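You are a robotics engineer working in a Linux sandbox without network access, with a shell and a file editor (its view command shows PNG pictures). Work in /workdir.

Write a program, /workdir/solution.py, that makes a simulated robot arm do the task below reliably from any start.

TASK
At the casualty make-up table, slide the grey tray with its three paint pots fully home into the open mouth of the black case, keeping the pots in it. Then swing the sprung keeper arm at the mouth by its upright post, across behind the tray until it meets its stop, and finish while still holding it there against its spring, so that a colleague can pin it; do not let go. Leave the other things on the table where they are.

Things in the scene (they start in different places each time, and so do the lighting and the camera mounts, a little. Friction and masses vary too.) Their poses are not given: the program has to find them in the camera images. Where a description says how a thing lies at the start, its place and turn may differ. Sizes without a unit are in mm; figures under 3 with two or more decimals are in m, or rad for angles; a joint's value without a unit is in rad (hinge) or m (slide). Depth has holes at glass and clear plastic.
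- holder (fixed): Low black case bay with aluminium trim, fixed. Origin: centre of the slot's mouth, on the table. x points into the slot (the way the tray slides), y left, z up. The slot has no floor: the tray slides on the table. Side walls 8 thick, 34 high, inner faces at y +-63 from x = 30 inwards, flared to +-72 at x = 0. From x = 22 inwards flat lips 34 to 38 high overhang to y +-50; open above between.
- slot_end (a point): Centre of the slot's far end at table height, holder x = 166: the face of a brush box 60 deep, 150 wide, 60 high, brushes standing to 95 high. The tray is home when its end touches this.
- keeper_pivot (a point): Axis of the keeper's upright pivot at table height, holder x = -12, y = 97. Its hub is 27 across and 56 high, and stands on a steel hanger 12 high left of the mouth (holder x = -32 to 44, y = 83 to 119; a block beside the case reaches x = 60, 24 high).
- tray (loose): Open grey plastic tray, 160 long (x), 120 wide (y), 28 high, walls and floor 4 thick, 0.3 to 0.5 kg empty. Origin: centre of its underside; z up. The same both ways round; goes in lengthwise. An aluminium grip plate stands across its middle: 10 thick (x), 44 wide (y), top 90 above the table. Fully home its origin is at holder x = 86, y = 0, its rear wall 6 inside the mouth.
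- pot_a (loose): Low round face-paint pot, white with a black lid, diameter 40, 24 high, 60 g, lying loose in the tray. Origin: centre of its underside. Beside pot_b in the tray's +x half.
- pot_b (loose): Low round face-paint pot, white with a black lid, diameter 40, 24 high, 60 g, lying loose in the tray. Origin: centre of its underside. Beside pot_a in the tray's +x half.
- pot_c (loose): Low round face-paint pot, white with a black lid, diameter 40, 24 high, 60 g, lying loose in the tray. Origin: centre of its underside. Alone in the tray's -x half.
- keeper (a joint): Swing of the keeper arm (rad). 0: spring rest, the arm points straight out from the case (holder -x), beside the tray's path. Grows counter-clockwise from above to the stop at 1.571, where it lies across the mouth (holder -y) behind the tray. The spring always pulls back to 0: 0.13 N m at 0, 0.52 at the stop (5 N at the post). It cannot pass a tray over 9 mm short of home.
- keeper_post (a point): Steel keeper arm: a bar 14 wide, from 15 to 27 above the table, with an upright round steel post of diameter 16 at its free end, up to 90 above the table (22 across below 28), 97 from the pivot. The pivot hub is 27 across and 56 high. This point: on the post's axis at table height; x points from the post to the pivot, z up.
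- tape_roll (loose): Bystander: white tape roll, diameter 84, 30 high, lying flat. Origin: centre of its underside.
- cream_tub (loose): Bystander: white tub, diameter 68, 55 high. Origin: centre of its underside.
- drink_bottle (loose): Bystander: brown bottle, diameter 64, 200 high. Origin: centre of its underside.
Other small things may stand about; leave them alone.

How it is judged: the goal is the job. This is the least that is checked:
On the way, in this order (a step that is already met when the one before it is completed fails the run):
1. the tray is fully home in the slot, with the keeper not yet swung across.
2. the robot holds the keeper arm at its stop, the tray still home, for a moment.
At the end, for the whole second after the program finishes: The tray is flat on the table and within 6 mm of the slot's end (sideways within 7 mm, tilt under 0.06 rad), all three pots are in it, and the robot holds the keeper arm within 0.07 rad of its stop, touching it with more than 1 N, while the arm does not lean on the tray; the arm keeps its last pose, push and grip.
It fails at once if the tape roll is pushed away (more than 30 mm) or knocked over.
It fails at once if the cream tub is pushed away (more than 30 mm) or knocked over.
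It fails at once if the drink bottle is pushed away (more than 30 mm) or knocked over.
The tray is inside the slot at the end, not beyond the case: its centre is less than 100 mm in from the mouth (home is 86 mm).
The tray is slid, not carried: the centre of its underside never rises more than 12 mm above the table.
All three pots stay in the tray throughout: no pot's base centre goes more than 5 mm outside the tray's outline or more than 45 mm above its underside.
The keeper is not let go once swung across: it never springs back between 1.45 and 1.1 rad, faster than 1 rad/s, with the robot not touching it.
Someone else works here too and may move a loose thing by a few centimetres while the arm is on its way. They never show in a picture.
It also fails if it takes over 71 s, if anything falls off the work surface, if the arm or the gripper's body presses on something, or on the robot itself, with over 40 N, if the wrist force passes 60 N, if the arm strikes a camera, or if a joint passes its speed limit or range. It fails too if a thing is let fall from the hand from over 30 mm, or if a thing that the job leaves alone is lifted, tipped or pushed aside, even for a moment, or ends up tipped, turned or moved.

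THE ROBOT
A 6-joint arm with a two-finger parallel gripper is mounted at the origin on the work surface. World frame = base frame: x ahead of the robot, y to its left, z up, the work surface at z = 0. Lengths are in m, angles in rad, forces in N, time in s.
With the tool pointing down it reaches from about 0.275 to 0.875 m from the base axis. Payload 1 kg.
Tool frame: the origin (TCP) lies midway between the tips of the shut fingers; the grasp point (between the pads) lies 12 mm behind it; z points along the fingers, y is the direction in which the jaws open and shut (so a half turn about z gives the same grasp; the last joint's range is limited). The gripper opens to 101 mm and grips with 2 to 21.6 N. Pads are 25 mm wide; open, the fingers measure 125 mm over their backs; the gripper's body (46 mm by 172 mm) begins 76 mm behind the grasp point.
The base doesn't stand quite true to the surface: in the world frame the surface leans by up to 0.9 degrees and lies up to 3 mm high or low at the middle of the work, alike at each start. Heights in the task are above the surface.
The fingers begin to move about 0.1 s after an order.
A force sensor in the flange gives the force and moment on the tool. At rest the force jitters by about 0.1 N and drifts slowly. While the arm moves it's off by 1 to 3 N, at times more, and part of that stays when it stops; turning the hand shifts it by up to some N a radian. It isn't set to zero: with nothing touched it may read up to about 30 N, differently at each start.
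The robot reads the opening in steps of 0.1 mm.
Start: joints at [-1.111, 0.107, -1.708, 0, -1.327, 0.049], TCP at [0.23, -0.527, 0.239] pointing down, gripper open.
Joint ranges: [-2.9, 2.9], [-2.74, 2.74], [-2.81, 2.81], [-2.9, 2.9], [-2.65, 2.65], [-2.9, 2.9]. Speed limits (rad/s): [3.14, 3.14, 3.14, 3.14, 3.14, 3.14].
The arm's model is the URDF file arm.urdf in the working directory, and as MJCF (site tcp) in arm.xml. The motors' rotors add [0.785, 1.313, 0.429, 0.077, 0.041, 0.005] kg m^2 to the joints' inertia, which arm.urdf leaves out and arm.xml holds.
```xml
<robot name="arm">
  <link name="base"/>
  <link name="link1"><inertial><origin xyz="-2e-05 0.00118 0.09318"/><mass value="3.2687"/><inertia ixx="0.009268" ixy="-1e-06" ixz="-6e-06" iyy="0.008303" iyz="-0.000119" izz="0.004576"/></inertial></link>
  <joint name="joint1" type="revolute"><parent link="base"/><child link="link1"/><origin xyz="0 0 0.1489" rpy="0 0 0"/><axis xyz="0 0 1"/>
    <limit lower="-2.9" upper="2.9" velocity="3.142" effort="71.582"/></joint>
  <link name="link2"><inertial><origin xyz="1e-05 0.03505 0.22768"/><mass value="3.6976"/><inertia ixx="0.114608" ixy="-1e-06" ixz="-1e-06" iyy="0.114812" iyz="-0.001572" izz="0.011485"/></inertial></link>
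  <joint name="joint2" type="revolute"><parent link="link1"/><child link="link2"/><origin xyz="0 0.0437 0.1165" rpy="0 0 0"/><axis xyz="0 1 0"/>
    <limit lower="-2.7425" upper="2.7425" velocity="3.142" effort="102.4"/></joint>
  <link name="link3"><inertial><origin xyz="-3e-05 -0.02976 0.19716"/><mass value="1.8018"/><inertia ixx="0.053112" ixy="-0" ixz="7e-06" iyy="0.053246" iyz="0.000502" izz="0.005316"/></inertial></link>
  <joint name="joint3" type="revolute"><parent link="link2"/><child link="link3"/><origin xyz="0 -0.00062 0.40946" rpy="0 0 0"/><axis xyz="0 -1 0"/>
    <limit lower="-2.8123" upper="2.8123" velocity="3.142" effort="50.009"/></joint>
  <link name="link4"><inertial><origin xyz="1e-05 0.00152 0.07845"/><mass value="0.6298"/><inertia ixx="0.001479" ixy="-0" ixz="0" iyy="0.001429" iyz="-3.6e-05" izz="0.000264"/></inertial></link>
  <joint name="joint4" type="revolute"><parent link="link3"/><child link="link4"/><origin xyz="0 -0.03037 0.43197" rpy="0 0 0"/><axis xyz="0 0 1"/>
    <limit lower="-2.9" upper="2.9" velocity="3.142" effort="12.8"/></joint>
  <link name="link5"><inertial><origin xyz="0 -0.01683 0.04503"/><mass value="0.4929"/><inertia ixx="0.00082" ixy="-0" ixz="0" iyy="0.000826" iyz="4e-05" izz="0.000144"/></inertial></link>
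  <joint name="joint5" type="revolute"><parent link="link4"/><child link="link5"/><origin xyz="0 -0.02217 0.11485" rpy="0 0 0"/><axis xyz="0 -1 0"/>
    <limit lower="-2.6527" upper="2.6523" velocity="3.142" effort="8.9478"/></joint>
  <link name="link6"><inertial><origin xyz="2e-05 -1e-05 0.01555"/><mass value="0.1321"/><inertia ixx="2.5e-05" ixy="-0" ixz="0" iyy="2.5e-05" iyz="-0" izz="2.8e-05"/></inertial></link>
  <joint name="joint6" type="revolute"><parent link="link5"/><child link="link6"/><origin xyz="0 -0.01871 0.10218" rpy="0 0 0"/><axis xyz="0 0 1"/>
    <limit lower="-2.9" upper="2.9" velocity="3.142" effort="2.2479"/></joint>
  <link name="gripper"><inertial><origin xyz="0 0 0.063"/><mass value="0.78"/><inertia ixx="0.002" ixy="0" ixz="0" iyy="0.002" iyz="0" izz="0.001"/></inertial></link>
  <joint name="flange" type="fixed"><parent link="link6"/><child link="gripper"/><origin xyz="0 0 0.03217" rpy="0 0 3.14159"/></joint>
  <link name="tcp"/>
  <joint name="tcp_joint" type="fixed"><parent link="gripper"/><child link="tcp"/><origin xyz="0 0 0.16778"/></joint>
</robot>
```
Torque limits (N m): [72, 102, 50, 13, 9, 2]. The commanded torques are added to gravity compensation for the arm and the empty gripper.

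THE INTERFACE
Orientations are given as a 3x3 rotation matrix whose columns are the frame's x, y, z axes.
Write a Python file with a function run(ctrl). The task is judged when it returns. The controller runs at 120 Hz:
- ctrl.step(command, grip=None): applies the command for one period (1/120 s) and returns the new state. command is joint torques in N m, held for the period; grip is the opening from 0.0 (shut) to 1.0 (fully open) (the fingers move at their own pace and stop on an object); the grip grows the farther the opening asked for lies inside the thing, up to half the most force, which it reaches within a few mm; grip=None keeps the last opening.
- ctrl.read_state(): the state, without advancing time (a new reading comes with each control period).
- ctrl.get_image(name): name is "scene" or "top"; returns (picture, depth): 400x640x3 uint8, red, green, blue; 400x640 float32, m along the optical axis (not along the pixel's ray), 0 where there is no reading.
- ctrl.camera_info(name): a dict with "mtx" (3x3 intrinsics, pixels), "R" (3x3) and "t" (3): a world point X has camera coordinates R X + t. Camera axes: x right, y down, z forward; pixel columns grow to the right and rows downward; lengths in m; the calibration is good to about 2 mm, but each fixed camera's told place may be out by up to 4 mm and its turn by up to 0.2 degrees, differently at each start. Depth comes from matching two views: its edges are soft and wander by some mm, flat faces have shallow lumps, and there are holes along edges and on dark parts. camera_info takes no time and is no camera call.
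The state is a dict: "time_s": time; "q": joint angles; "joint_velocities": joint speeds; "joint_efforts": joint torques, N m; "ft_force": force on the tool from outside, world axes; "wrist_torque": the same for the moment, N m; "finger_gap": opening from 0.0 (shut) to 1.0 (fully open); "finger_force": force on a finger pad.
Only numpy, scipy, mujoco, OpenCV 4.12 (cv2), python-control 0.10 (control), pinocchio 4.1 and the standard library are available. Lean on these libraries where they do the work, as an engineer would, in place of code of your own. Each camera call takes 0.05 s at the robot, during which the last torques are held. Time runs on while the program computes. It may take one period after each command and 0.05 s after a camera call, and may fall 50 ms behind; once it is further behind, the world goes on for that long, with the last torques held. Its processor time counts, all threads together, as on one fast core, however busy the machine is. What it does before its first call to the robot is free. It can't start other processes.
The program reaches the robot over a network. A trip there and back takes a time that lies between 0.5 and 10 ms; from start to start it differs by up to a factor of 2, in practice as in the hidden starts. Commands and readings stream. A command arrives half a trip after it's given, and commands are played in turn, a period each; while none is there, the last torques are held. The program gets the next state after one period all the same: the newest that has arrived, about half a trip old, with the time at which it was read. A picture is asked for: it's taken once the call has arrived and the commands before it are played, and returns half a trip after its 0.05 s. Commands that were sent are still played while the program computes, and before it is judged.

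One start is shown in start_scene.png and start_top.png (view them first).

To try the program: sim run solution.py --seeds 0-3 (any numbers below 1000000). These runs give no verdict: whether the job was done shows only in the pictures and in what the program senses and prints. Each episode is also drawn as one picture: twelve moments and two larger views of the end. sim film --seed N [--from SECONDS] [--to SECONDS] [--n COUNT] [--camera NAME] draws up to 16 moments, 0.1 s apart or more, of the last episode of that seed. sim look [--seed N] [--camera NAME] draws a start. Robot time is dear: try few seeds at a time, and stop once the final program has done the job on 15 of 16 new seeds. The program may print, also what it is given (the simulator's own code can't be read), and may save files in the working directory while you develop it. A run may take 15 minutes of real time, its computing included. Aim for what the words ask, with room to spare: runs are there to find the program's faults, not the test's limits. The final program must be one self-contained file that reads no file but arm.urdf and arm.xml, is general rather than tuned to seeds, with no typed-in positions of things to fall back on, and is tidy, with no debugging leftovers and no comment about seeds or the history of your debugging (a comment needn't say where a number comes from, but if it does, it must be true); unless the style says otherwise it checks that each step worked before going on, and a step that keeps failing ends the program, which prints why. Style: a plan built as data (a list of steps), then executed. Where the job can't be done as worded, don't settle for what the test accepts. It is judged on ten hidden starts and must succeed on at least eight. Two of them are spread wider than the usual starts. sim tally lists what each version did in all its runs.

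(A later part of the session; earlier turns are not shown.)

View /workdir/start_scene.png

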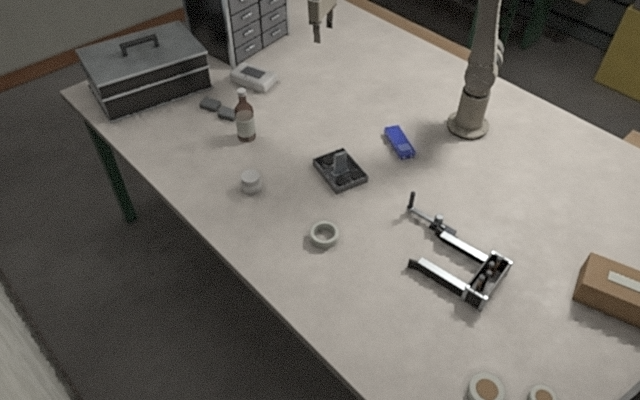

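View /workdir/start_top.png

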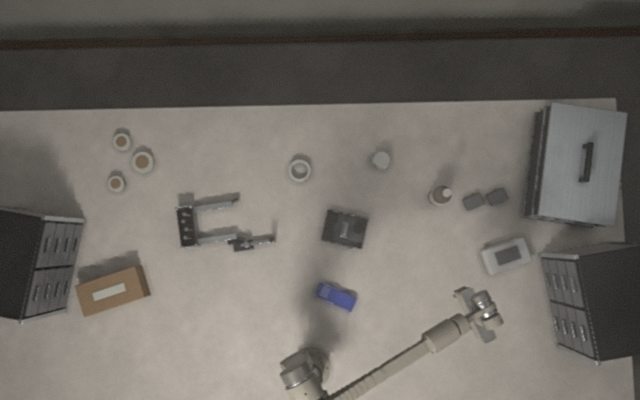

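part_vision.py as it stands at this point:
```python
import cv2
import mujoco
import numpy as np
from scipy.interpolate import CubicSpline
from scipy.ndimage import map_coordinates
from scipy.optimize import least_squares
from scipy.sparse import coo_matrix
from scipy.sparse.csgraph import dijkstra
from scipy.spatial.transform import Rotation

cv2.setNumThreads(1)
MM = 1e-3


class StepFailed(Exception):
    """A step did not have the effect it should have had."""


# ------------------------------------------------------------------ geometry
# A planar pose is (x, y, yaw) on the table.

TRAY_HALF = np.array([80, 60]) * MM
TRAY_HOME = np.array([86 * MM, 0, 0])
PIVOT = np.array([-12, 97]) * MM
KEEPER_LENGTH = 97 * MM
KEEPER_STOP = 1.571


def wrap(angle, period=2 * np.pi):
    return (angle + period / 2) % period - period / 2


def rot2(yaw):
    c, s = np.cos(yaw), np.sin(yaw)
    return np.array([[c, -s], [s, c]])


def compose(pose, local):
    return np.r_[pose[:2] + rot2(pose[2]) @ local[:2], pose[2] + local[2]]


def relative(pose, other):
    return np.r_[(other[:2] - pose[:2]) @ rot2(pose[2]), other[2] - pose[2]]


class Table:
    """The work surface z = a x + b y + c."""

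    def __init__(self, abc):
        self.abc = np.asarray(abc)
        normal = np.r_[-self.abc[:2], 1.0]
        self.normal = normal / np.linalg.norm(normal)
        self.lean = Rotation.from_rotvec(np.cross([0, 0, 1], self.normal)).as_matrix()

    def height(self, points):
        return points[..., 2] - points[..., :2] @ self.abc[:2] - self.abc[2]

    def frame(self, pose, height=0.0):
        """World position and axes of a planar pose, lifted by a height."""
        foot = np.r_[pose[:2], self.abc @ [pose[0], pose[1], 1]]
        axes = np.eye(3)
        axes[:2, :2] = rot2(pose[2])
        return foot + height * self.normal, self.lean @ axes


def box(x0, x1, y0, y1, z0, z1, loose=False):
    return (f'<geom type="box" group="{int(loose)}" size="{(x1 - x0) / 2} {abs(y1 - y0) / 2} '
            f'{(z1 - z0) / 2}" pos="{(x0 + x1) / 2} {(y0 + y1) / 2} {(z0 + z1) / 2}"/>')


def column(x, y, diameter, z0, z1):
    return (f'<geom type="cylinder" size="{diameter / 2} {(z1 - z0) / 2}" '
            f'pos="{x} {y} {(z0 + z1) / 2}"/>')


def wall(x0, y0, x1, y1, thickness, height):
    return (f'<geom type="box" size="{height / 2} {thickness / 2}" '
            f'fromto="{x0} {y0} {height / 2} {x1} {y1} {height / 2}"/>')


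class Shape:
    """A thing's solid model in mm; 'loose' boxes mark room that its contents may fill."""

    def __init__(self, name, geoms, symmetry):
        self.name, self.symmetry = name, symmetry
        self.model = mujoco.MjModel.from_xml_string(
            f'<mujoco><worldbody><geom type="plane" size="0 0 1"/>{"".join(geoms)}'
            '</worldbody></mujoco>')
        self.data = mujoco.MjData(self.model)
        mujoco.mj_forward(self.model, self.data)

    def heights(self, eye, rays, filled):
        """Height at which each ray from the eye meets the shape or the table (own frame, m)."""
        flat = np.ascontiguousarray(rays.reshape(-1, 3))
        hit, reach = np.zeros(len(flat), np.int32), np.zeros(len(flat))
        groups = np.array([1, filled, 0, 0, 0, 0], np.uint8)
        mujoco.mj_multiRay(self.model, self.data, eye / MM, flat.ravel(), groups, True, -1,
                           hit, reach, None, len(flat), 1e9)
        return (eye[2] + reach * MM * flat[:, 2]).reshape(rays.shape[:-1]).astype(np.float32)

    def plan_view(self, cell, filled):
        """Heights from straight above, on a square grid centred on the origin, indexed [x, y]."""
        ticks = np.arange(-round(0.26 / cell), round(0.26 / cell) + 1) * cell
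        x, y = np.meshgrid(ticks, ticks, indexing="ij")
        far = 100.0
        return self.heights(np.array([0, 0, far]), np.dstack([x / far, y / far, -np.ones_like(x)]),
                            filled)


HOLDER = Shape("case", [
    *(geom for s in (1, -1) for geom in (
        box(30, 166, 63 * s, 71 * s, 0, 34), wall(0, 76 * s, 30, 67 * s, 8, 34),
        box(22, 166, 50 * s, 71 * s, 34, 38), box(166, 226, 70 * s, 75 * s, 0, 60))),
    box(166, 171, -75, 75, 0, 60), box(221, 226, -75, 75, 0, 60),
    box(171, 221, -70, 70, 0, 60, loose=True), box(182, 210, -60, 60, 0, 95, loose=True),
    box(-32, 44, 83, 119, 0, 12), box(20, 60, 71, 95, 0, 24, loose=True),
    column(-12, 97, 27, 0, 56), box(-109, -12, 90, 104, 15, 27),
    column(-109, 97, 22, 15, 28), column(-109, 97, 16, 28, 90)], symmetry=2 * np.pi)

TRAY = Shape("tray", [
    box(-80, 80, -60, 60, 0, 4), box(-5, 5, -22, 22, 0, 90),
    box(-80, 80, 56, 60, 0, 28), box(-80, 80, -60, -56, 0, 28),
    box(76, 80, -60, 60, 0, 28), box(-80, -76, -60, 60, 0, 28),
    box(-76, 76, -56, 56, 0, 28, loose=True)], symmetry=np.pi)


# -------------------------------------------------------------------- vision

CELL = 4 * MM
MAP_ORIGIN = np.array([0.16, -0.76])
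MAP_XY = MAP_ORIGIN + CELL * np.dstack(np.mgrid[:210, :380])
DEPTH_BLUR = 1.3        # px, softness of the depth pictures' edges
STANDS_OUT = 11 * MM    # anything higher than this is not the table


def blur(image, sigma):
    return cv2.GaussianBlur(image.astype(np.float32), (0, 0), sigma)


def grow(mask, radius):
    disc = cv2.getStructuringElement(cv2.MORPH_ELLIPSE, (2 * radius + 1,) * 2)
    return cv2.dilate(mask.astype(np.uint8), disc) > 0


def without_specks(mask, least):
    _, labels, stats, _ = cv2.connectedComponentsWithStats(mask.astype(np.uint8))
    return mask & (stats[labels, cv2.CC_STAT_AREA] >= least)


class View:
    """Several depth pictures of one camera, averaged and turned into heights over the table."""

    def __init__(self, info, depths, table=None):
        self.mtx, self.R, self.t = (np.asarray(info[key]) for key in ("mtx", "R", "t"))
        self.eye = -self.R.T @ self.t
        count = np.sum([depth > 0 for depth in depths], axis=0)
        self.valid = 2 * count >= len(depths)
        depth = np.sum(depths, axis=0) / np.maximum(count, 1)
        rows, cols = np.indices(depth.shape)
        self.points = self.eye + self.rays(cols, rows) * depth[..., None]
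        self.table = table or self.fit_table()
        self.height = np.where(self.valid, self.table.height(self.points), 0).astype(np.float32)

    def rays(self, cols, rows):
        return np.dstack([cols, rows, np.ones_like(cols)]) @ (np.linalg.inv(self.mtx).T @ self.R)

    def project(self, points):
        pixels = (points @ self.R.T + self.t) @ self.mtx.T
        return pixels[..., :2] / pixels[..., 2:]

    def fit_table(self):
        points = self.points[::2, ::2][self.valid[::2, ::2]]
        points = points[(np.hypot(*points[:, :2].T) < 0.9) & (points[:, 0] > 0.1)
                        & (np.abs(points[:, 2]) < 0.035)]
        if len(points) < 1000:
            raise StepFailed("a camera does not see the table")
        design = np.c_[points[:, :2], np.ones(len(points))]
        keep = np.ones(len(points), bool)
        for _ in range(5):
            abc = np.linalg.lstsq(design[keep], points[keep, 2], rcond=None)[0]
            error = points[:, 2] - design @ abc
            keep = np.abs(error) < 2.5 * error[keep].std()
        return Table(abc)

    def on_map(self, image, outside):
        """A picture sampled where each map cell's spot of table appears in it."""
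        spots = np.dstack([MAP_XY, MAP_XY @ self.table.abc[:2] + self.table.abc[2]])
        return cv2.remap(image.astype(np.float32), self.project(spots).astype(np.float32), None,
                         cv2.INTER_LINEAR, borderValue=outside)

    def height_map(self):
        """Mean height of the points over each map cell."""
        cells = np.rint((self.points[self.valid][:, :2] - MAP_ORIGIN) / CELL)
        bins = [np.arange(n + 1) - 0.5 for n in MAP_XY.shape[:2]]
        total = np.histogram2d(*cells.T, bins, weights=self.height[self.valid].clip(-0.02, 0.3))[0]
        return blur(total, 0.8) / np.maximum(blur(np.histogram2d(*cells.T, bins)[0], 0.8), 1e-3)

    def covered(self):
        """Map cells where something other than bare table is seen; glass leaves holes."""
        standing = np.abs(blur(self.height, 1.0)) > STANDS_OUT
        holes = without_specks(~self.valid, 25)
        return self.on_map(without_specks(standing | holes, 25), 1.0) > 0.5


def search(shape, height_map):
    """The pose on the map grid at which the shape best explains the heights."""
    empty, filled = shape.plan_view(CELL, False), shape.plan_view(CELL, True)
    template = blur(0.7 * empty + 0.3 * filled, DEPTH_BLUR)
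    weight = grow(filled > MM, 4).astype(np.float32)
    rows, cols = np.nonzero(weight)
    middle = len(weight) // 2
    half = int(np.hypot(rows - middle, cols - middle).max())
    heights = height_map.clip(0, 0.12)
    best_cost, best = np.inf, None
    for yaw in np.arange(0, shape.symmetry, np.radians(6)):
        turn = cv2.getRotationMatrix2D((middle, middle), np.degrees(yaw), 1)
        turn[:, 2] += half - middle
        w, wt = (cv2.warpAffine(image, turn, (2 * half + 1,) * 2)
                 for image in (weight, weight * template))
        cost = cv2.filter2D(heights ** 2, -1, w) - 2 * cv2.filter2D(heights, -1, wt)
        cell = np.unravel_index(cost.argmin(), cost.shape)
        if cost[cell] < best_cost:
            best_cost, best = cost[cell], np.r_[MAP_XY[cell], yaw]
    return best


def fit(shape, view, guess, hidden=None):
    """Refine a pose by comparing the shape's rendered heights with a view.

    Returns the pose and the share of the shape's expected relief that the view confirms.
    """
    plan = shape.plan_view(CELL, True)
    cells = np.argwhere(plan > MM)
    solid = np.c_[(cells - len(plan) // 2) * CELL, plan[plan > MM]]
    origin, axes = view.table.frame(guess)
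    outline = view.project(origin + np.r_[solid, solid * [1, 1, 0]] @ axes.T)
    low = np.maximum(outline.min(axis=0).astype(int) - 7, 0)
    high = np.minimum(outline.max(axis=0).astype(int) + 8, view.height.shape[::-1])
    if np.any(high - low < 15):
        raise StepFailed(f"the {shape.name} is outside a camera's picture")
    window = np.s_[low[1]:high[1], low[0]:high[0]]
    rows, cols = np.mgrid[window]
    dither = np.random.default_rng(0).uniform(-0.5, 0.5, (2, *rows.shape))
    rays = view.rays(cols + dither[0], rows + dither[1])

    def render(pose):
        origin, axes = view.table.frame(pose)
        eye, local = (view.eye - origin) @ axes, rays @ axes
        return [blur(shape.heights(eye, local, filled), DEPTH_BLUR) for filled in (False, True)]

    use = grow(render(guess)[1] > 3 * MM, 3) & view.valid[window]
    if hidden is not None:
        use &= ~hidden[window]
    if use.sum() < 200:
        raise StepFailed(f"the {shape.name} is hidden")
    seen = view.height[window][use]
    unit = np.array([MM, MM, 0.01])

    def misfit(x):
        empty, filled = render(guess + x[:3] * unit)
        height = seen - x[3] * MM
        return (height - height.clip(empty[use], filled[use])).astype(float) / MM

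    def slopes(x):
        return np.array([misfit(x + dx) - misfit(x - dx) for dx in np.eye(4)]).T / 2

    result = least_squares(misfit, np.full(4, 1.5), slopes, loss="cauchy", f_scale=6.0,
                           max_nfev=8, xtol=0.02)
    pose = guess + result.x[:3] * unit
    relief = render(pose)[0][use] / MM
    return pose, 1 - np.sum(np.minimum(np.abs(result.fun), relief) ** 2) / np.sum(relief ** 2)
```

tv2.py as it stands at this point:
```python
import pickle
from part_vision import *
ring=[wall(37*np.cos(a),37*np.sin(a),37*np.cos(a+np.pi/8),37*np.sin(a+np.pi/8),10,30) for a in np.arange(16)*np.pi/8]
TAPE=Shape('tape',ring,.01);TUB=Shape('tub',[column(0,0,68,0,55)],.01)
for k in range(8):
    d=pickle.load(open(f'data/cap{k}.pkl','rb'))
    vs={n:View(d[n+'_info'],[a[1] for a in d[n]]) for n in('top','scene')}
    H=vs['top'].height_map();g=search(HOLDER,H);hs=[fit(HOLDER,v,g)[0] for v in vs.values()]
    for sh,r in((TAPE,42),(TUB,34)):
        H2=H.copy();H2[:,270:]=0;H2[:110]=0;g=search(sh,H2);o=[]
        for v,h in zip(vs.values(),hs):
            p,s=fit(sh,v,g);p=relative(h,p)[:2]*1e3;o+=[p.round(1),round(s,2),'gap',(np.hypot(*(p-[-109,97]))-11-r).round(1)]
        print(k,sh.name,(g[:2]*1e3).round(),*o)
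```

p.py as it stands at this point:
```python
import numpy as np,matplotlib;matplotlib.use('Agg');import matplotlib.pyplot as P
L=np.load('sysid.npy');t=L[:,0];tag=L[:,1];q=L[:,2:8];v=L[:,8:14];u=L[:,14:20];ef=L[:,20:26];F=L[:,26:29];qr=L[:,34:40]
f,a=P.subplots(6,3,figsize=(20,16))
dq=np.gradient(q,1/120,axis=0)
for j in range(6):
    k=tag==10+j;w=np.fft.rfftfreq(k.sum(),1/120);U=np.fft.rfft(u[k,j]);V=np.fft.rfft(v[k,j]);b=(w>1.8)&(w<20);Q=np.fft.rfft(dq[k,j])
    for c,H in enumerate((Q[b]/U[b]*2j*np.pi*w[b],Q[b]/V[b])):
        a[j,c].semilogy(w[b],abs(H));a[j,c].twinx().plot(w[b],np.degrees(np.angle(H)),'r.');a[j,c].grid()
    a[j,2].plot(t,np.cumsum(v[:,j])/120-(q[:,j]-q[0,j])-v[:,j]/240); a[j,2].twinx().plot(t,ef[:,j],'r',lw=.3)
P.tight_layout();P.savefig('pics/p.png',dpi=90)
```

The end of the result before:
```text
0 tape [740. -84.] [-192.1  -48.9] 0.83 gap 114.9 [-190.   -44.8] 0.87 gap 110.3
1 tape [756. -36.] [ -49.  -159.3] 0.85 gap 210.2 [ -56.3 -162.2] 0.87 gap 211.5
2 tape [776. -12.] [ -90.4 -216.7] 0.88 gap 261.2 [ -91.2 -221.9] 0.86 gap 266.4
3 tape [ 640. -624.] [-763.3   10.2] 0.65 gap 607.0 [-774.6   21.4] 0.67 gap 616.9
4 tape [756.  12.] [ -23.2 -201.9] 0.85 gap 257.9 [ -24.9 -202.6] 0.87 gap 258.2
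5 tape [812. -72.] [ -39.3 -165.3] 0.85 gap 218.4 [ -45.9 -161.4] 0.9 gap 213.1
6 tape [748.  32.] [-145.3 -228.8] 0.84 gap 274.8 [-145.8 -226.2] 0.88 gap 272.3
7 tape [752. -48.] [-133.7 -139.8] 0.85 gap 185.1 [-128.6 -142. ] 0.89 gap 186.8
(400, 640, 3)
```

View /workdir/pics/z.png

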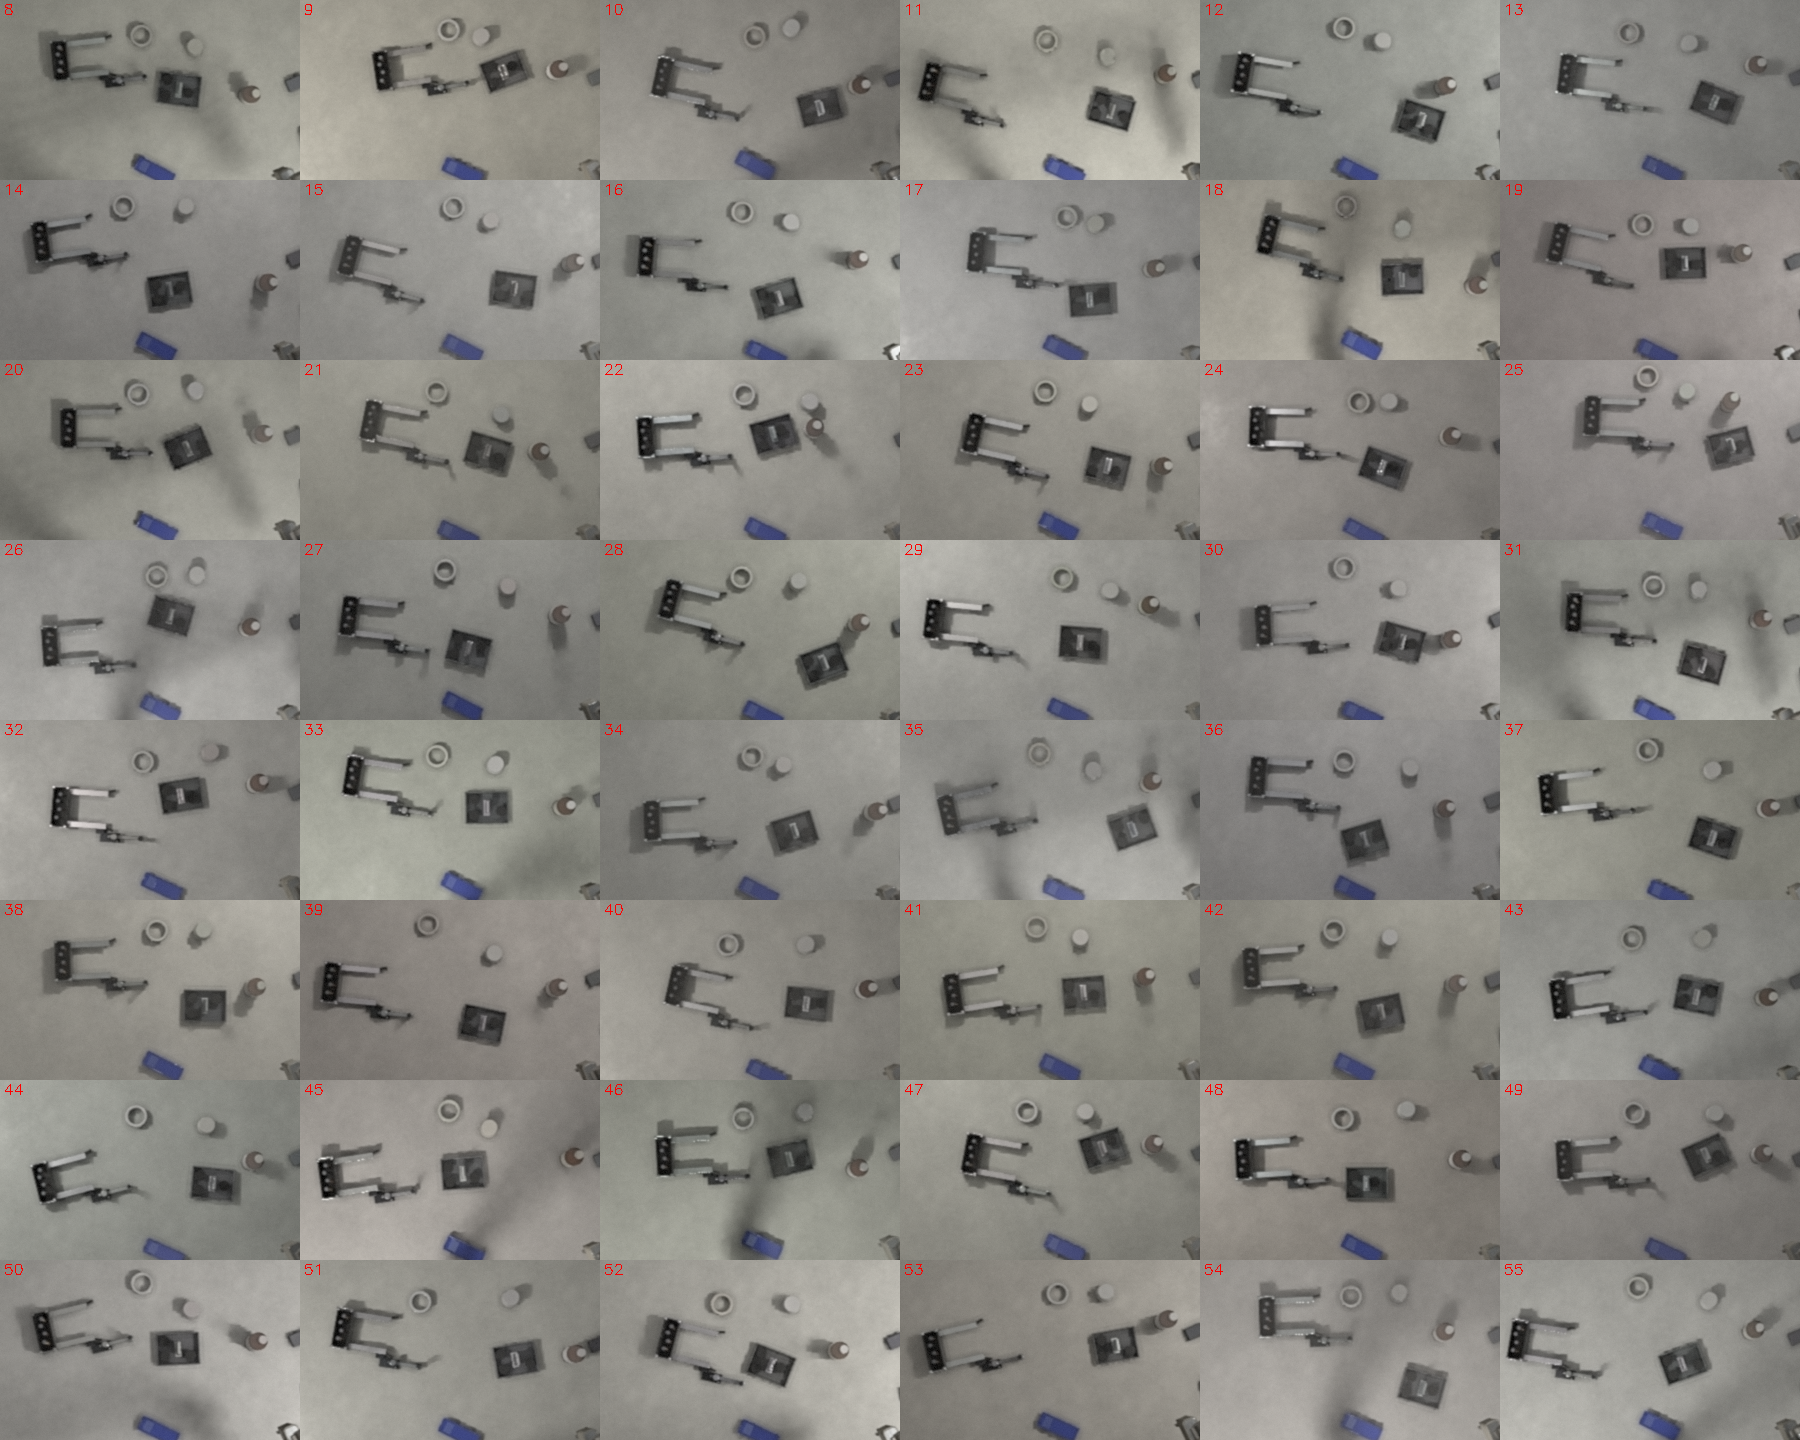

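```bash
cd /workdir; cat > lin.py <<'E'
import numpy as np,sysid
from scipy.linalg import expm
Jm=np.array([.785,1.313,.429,.077,.041,.005]);K=np.diag([950,1850,1030,200,115,100.]);D=np.diag([9,20,10,1.1,.7,.1]);B=np.diag([1,1,1,.2,.2,.1])
def ev(kp,kd,ki,delay,q):
    Ml=sysid.MM(q)-np.diag(Jm);Ml[5,5]=.001;iL=np.linalg.inv(Ml);iM=np.diag(1/Jm);I=np.eye(6);Z=0*I
    A=np.block([[Z,Z,I,Z],[Z,Z,Z,I],[-iL@K,iL@K,-iL@D,iL@D],[iM@K,-iM@K,iM@D,-iM@(D+B)]]);Bm=np.vstack([Z,Z,Z,iM])
    h=1/120;n=int(delay/h);f=delay-n*h
    def G(t):
        E=expm(np.block([[A,Bm],[np.zeros((6,30))]])*t);return E[:24,:24],E[:24,24:]
    P1,G1=G(f);P0,G0=G(h-f);N=24+6+18;T=np.zeros((N,N));U=np.zeros((6,N));U[:,:6]=-np.diag(kp);U[:,18:24]=-np.diag(kd);U[:,24:30]=I
    def u(k):
        if k==0:return U
        S=np.zeros((6,N));S[:,24+6*k:30+6*k]=I;return S
    T[:24,:24]=P0@P1;T[:24]+=G0@u(n)+P0@G1@u(n+1);T[24:30,24:30]=I;T[24:30,:6]=-ki*h*np.diag(kp)
    for k in range(3):T[30+6*k:36+6*k]=u(k)
    e=np.linalg.eigvals(T);e=e[abs(e)>.3];s=np.log(e.astype(complex))/h;z=-s.real/abs(s);i=z.argmin();return f'{z[i]:.2f}@{abs(s[i]):.0f}'
for kp,kd in(([300,600,250,45,25,8],[28,48,17,2.6,1.5,.15]),([250,500,220,35,22,8],[25,45,16,2.4,1.4,.15]),([300,550,250,45,28,10],[32,55,20,3,1.8,.2])):
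  for ki in(2.5,4):
    print(kp,ki,[[ev(kp,kd,ki,d,np.array(q)) for d in(.004,.010,.016,.02)] for q in([0,.3,-1.8,0,-1.05,0],[0,.7,-1.2,0,-1.25,0])])
E
python3 lin.py
```

```text
[300, 600, 250, 45, 25, 8] 2.5 [['0.17@353', '0.18@345', '0.13@40', '0.04@39'], ['0.17@351', '0.17@343', '0.13@40', '0.03@39']]
[300, 600, 250, 45, 25, 8] 4 [['0.17@353', '0.14@12', '0.10@13', '0.03@38'], ['0.13@11', '0.10@11', '0.06@12', '0.03@38']]
[250, 500, 220, 35, 22, 8] 2.5 [['0.17@353', '0.18@345', '0.13@40', '0.04@39'], ['0.17@351', '0.17@343', '0.13@40', '0.03@39']]
[250, 500, 220, 35, 22, 8] 4 [['0.17@353', '0.16@11', '0.12@12', '0.03@38'], ['0.14@10', '0.11@10', '0.08@11', '0.03@38']]
[300, 550, 250, 45, 28, 10] 2.5 [['0.17@353', '0.18@344', '0.08@47', '-0.02@45'], ['0.17@351', '0.17@342', '0.08@47', '-0.02@45']]
[300, 550, 250, 45, 28, 10] 4 [['0.17@353', '0.18@344', '0.08@47', '-0.02@44'], ['0.17@351', '0.17@342', '0.08@46', '-0.02@44']]
```

```bash
cd /workdir; sed -i 's/def ev(kp,kd,ki,delay,q)/def ev(kp,kd,ki,delay,q,al=0)/; s/U\[:,24:30\]=I$/U[:,24:30]=I;U[:,30:36]=-al*I/; /^for kp/,$d' lin.py; cat >> lin.py <<'E'
for kp,kd in(([220,420,190,30,20,7],[25,45,18,2.4,1.5,.15]),([220,420,190,30,18,7],[24,42,16,2.0,1.15,.12]),([200,380,170,28,18,7],[22,38,15,2.0,1.2,.12])):
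 for al in (0,.3,.5):
  for ki in(3,):
    print(kp,al,ki,[[ev(np.array(kp)*(1+al),np.array(kd)*(1+al),ki,d,np.array(q),al) for d in(.004,.010,.016,.02)] for q in([0,.3,-1.8,0,-1.05,0],[0,.7,-1.2,0,-1.25,0])])
E
python3 lin.py
```

```text
[220, 420, 190, 30, 20, 7] 0 3 [['0.17@352', '0.18@345', '0.19@90', '0.10@37'], ['0.17@350', '0.17@343', '0.19@91', '0.10@37']]
[220, 420, 190, 30, 20, 7] 0.3 3 [['0.17@357', '0.17@342', '0.13@380', '0.14@38'], ['0.17@355', '0.16@340', '0.13@380', '0.14@38']]
[220, 420, 190, 30, 20, 7] 0.5 3 [['0.16@373', '0.15@340', '0.07@378', '0.09@379'], ['0.16@369', '0.15@339', '0.07@378', '0.09@379']]
[220, 420, 190, 30, 18, 7] 0 3 [['0.18@352', '0.18@346', '0.13@36', '0.05@35'], ['0.17@350', '0.17@344', '0.13@36', '0.05@35']]
[220, 420, 190, 30, 18, 7] 0.3 3 [['0.17@357', '0.17@343', '0.14@381', '0.09@36'], ['0.17@354', '0.16@341', '0.14@381', '0.09@36']]
[220, 420, 190, 30, 18, 7] 0.5 3 [['0.17@372', '0.15@342', '0.08@378', '0.10@379'], ['0.17@368', '0.15@340', '0.08@378', '0.10@379']]
[200, 380, 170, 28, 18, 7] 0 3 [['0.18@352', '0.18@346', '0.13@36', '0.05@35'], ['0.17@350', '0.17@344', '0.13@36', '0.05@35']]
[200, 380, 170, 28, 18, 7] 0.3 3 [['0.17@357', '0.17@343', '0.15@381', '0.09@36'], ['0.17@354', '0.16@341', '0.15@381', '0.09@36']]
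[200, 380, 170, 28, 18, 7] 0.5 3 [['0.17@372', '0.15@342', '0.08@378', '0.10@379'], ['0.17@368', '0.15@340', '0.08@378', '0.10@379']]
```

```bash
cd /workdir; python3 - <<'E'
s=open('part_vision.py').read()
i=s.index('def fit(shape'); 
s=s[:i]+'''def fit(shape, view, guess, hidden=None):
    """Refine a pose by comparing the shape's rendered heights with a view.

    Returns the pose and the share of the shape's expected relief that the view confirms.
    """
    window, render = view.renderer(shape, guess)
    use = grow(render(guess)[1] > 3 * MM, 3) & view.valid[window]
    if hidden is not None:
        use &= ~hidden[window]
    if use.sum() < 150:
        raise StepFailed(f"the {shape.name} is hidden")
    seen = view.height[window][use]
    unit = np.array([MM, MM, 0.01])

    def misfit(x):
        empty, filled = render(guess + x[:3] * unit)
        height = seen - x[3] * MM
        return (height - height.clip(empty[use], filled[use])).astype(float) / MM

    def slopes(x):
        return np.array([misfit(x + dx) - misfit(x - dx) for dx in np.eye(4)]).T / 2

    result = least_squares(misfit, np.full(4, 1.5), slopes, loss="cauchy", f_scale=6.0,
                           max_nfev=8, xtol=0.02)
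    pose = guess + result.x[:3] * unit
    relief = render(pose)[0][use] / MM
    return pose, 1 - np.sum(np.minimum(np.abs(result.fun), relief) ** 2) / np.sum(relief ** 2)


def locate(shape, view, guess, hidden=None):
    pose, match = fit(shape, view, guess, hidden)
    if match < GOOD_MATCH:
        raise StepFailed(f"the {shape.name} is not recognised (match {match:.2f})")
    return pose
'''
s=s.replace('''

def search(''','''
    def renderer(self, shape, around):
        """A window of the picture round a pose, and a function that renders the shape in it."""
        origin, axes = self.table.frame(around)
        outline = self.project(origin + shape.hull @ axes.T)
        low = np.maximum(outline.min(axis=0).astype(int) - 7, 0)
        high = np.minimum(outline.max(axis=0).astype(int) + 8, self.height.shape[::-1])
        if np.any(high - low < 15):
            raise StepFailed(f"the {shape.name} is outside a camera's picture")
        window = np.s_[low[1]:high[1], low[0]:high[0]]
        rows, cols = np.mgrid[window]
        dither = np.random.default_rng(0).uniform(-0.5, 0.5, (2, *rows.shape))
        rays = self.rays(cols + dither[0], rows + dither[1])

        def render(pose):
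            origin, axes = self.table.frame(pose)
            eye, local = (self.eye - origin) @ axes, rays @ axes
            return [blur(shape.heights(eye, local, filled), DEPTH_BLUR) for filled in (False, True)]

        return window, render

    def silhouette(self, shape, pose):
        window, render = self.renderer(shape, pose)
        mask = np.zeros(self.height.shape, bool)
        mask[window] = render(pose)[1] > 3 * MM
        return mask

    def robot_mask(self, fingers):
        """Pixels of the robot: all that is high, and the two fingers (tip and root of each)."""
        mask = grow(self.height > 0.11, 5).astype(np.uint8)
        for finger in fingers:
            tip, root = np.rint(self.project(finger)).astype(int).tolist()
            width = 0.05 * self.mtx[0, 0] / np.linalg.norm(finger[0] - self.eye)
            cv2.line(mask, tip, root, 1, int(width))
        return mask > 0


def search(''')
s=s.replace('''        mujoco.mj_forward(self.model, self.data)
''','''        mujoco.mj_forward(self.model, self.data)
        self.plan_empty, self.plan_filled = self.plan_view(False), self.plan_view(True)
        solid = self.plan_filled > MM
        tops = np.c_[(np.argwhere(solid) - len(solid) // 2) * CELL, self.plan_filled[solid]]
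        self.hull = np.r_[tops, tops * [1, 1, 0]]
''')
s=s.replace("def plan_view(self, cell, filled)","def plan_view(self, filled)").replace("round(0.26 / cell), round(0.26 / cell) + 1) * cell","round(0.26 / CELL), round(0.26 / CELL) + 1) * CELL")
s=s.replace('''    empty, filled = shape.plan_view(CELL, False), shape.plan_view(CELL, True)
    template = blur(0.7 * empty + 0.3 * filled, DEPTH_BLUR)
    weight = grow(filled > MM, 4)''','''    template = blur(0.7 * shape.plan_empty + 0.3 * shape.plan_filled, DEPTH_BLUR)
    weight = grow(shape.plan_filled > MM, 4)''')
s=s.replace("CELL = 4 * MM\n","").replace("MM = 1e-3\n","MM = 1e-3\nCELL = 4 * MM           # side of a cell of the table map\n")
s=s.replace("is not the table\n","is not the table\nGOOD_MATCH = 0.75\n")
s=s.replace('''loose=True)], symmetry=np.pi)
''','''loose=True)], symmetry=np.pi)

RIM = [(37 * np.cos(a), 37 * np.sin(a)) for a in np.linspace(0, 2 * np.pi, 17)]
ROUND_THINGS = [    # shape and radius
    (Shape("tape roll", [wall(*a, *b, 10, 30) for a, b in zip(RIM, RIM[1:])], symmetry=0), 42 * MM),
    (Shape("cream tub", [column(0, 0, 68, 0, 55)], symmetry=0), 34 * MM)]
''')
open('part_vision.py','w').write(s)
E
cat > part_plan.py <<'E'


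# ------------------------------------------------------------ the tray's route
# Routes are planned in the case's frame. Obstacles are discs (x, y, radius).

ENTRY = np.array([-45 * MM, 0, 0])      # the tray's nose just past the flare
TURN_RADIUS = 0.1                       # length that one radian of turning counts for
CASE_ALLOWANCE = 7 * MM                 # the case and keeper may be brushed, loose things not
LEAST_CLEARANCE = 1.5 * MM
ARM_REACH = (0.31, 0.84)


def discs_along(start, end, radius):
    count = int(np.hypot(*np.subtract(end, start)) / 6) + 2
    return np.c_[np.linspace(start, end, count), np.full(count, radius)] * MM


CASE_DISCS = np.vstack([
    *(discs_along(a, b, 4) for s in (1, -1)
      for a, b in (((0, 76 * s), (30, 67 * s)), ((30, 67 * s), (166, 67 * s)))),
    discs_along((-109, 97), (-12, 97), 7), discs_along((-28, 87), (-28, 115), 4),
    discs_along((-28, 115), (44, 115), 4), np.array([[-109, 97, 11], [-12, 97, 13.5]]) * MM])


def clearance(poses, discs, half=TRAY_HALF):
    """Signed distance from a rectangle at each pose to the nearest disc."""
    if not len(discs):
        return np.ones(len(poses))
    dx, dy = (discs[:, k] - poses[:, k, None] for k in (0, 1))
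    c, s = np.cos(poses[:, 2:]), np.sin(poses[:, 2:])
    u, v = np.abs(c * dx + s * dy) - half[0], np.abs(c * dy - s * dx) - half[1]
    distance = np.hypot(np.maximum(u, 0), np.maximum(v, 0)) + np.minimum(np.maximum(u, v), 0)
    return (distance - discs[:, 2]).min(axis=1)


def find_obstacles(views, case_in, tray_in):
    """Discs round all that stands near the tray's way; known round things get exact ones."""
    top, case = views["top"], case_in["top"]
    spots = (MAP_XY - case[:2]) @ rot2(case[2])
    on_tray = (MAP_XY - tray_in["top"][:2]) @ rot2(tray_in["top"][2])
    covered = top.covered() & ~np.all(np.abs(on_tray) < TRAY_HALF + 9 * MM, axis=-1)
    covered &= top.on_map(grow(top.silhouette(HOLDER, case), 1), 0.0) < 0.5
    covered &= (spots[..., 0] < 0.06) & (np.linalg.norm(spots - [-0.25, 0], axis=-1) < 0.55)
    covered = without_specks(covered, 20)

    discs = []
    _, _, stats, centres = cv2.connectedComponentsWithStats(grow(covered, 1).astype(np.uint8))
    for blob, centre in zip(stats[1:], centres[1:]):
        guess = np.r_[MAP_ORIGIN + CELL * centre[::-1], 0]
        size = CELL * blob[[cv2.CC_STAT_WIDTH, cv2.CC_STAT_HEIGHT]]
        if np.linalg.norm(relative(case, guess)[:2] - [-0.12, 0]) > 0.2 or np.any(abs(size - 0.09) > 0.025):
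            continue
        (pose, match), shape, radius = max(
            ((fit(shape, top, guess), shape, radius) for shape, radius in ROUND_THINGS),
            key=lambda candidate: candidate[0][1])
        other, other_match = fit(shape, views["scene"], compose(case_in["scene"], relative(case, pose)))
        if min(match, other_match) > GOOD_MATCH:
            place = (relative(case, pose) + relative(case_in["scene"], other))[:2] / 2
            discs.append([*place, radius])
            covered &= np.linalg.norm(MAP_XY - pose[:2], axis=-1) > radius + 16 * MM

    edge = spots[covered & grow(~covered, 1)]
    edge = edge[np.unique(np.rint(edge / (8 * MM)), axis=0, return_index=True)[1]]
    return np.r_[np.reshape(discs, (-1, 3)), np.c_[edge, np.full(len(edge), 2 * MM)]]


class Planner:
    """Finds a short route that keeps the tray as far as it can from everything."""

    def __init__(self, obstacles, base):
        self.obstacles, self.base = obstacles, base[:2]

    def room(self, poses):
        """Free room at each pose: to loose things, to the case, and to the arm's reach."""
        reach = np.linalg.norm(poses[:, :2] - self.base, axis=1)
        return np.array([clearance(poses, self.obstacles),
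                         clearance(poses, CASE_DISCS) + CASE_ALLOWANCE,
                         np.minimum(reach - ARM_REACH[0], ARM_REACH[1] - reach) + 0.02])

    def crowding(self, poses):
        room = self.room(poses)
        return np.exp(-np.maximum(room, 0) / 0.014) - np.minimum(room, 0) / 0.014

    def coarse_route(self, start):
        step = np.array([0.015, 0.015, np.radians(15)])
        low = np.floor((np.minimum(start, ENTRY) - ENTRY) / step) - [6, 6, 3]
        high = np.ceil((np.maximum(start, ENTRY) - ENTRY) / step) + [0, 6, 3]
        index = np.mgrid[tuple(slice(a, b + 1) for a, b in zip(low, high))]
        poses = ENTRY + index.reshape(3, -1).T * step
        node = np.arange(len(poses)).reshape(index.shape[1:])
        toll = 1 + 30 * np.concatenate(
            [(self.crowding(part) ** 2).sum(axis=0) for part in np.array_split(poses, 40)])
        pairs = [(node[1:], node[:-1]), (node[:, 1:], node[:, :-1]), (node[..., 1:], node[..., :-1]),
                 (node[1:, 1:], node[:-1, :-1]), (node[1:, :-1], node[:-1, 1:])]
        a, b = (np.concatenate([pair[k].ravel() for pair in pairs]) for k in (0, 1))
        graph = coo_matrix((span(poses[a] - poses[b]) * (toll[a] + toll[b]), (a, b)), (len(poses),) * 2)
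        goal, here = (span(poses - pose).argmin() for pose in (ENTRY, start))
        onward = dijkstra(graph, directed=False, indices=goal, return_predecessors=True)[1]
        route = [start]
        while onward[here] >= 0 and onward[here] != goal:
            here = onward[here]
            route.append(poses[here])
        return np.array(route + [ENTRY])

    def smooth(self, route):
        """Even out a route's spline while pushing it away from what crowds it."""
        knots = np.linspace(0, 1, 12)
        along = np.r_[0, np.cumsum(span(np.diff(route, axis=0)) + 1e-6)]
        inner = np.array([np.interp(knots[1:-1], along / along[-1], column) for column in route.T]).T
        scale = np.array([1, 1, TURN_RADIUS])
        basis = CubicSpline(knots, np.eye(len(knots)), bc_type="natural")
        spread = basis(np.linspace(0, 1, 90))
        stiffness = np.r_[6 * np.diff(spread, axis=0), 110 * np.diff(spread, 2, axis=0)]

        def controls(x):
            return np.r_[route[:1], x.reshape(-1, 3) / scale, route[-1:]]

        def residuals(x):
            points = controls(x)
            return np.r_[(stiffness @ points * scale).ravel(), self.crowding(spread @ points).ravel()]

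        def slopes(x):
            poses = spread @ controls(x)
            local = np.stack([self.crowding(poses + d) - self.crowding(poses - d)
                              for d in np.diag(0.5 * MM / scale)], axis=-1) / MM
            crowd = local[:, :, None, :] * spread[None, :, 1:-1, None]
            return np.r_[np.kron(stiffness[:, 1:-1], np.eye(3)), crowd.reshape(-1, len(x))]

        best = least_squares(residuals, (inner * scale).ravel(), slopes, x_scale=0.1, max_nfev=40,
                             ftol=1e-4)
        return basis(np.linspace(0, 1, 300)) @ controls(best.x)

    def route(self, start, earlier=None):
        """Closely spaced poses from the start to the slot's entry."""
        if start[0] > ENTRY[0] - 0.01 and abs(start[1]) < 0.015 and abs(start[2]) < 0.15:
            return start[None]
        route = self.smooth(self.coarse_route(start) if earlier is None else np.r_[[start], earlier[1:]])
        loose, case, reach = room = self.room(route)
        least = loose + np.minimum(case - CASE_ALLOWANCE, 0)
        if least.min() < min(LEAST_CLEARANCE, least[0] - MM) or case.min() < 0 or reach.min() < 0:
            raise StepFailed("the tray cannot reach the slot without pushing something aside "
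                             f"(best route: {least.min() / MM:+.0f} mm of room)")
        return route


def span(differences):
    return np.linalg.norm(differences * [1, 1, TURN_RADIUS], axis=-1)
E
cat part_vision.py part_plan.py > pv.py
cat > tp.py <<'E'
import pickle,time
from pv import *
import matplotlib;matplotlib.use('Agg');import matplotlib.pyplot as P
f,ax=P.subplots(4,4,figsize=(20,18));ax=ax.ravel()
def draw(a,obs,start,base):
    pl=Planner(obs,base);t=time.process_time();c=pl.coarse_route(start);t1=time.process_time();r=pl.smooth(c);t2=time.process_time();room=pl.room(r)
    a.set_title(f'{t1-t:.2f} {t2-t1:.2f} loose {room[0].min()*1e3:.1f} case {(room[1,:200].min()-CASE_ALLOWANCE)*1e3:.1f} {(room[0]+np.minimum(room[1]-CASE_ALLOWANCE,0)).min()*1e3:.1f}')
    for d in np.r_[obs,CASE_DISCS]:a.add_patch(P.Circle(d[:2],d[2],color='k'))
    for p in r[::15]:a.plot(*(p[:2]+(np.array([[1,1],[1,-1],[-1,-1],[-1,1],[1,1]])*TRAY_HALF)@rot2(p[2]).T).T,'b',lw=.5)
    a.plot(*c[:,:2].T,'g');a.plot(*r[:,:2].T,'r');a.set_aspect(1);a.set_xlim(-.55,.1);a.set_ylim(-.3,.3)
for k in range(8):
    d=pickle.load(open(f'data/cap{k}.pkl','rb'))
    vs={n:View(d[n+'_info'],[a[1] for a in d[n]]) for n in('top','scene')}
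    H=vs['top'].height_map();g=search(HOLDER,H);hs={n:locate(HOLDER,v,g) for n,v in vs.items()};g=search(TRAY,H);ts={n:locate(TRAY,v,g) for n,v in vs.items()}
    t=time.process_time();obs=find_obstacles(vs,hs,ts);print(k,time.process_time()-t,len(obs),obs[obs[:,2]>.01].round(4))
    draw(ax[k],obs,relative(hs['top'],ts['top']),relative(hs['top'],np.zeros(3)))
for k,(tp,st) in enumerate([((-.19,-.062),(-.27,.14,-.3)),((-.19,-.07),(-.27,.14,.3)),((-.12,-.082),(-.3,.2,.3)),((-.12,-.09),(-.3,-.1,-.4)),((-.15,-.1),(-.22,.15,.0)),((-.2,-.15),(-.15,.22,.3)),((-.25,-.03),(-.4,.1,.9)),((-.1,-.16),(-.25,-.2,1.3))]):
    draw(ax[8+k],np.array([[*tp,.042]]),np.array(st),np.array([-.1,.6]))
P.tight_layout();P.savefig('pics/p.png',dpi=85)
E
OMP_NUM_THREADS=1 python3 tp.py
```

View /workdir/pics/p.png

```text
0 0.18474878799999983 266 [[-0.1932 -0.0496  0.042 ]
 [-0.3055 -0.0421  0.034 ]]
1 0.10618461599999973 384 [[-0.0514 -0.1568  0.042 ]]
2 0.018723757000000063 362 []
3 0.12136918100000038 205 [[-0.1626 -0.1769  0.042 ]]
4 0.019258417999999722 441 []
5 0.1921250619999988 387 [[-0.1638 -0.1491  0.034 ]
 [-0.0412 -0.1635  0.042 ]]
6 0.018558636000001627 273 []
7 0.13393535199999995 319 [[-0.1306 -0.1408  0.042 ]]
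```

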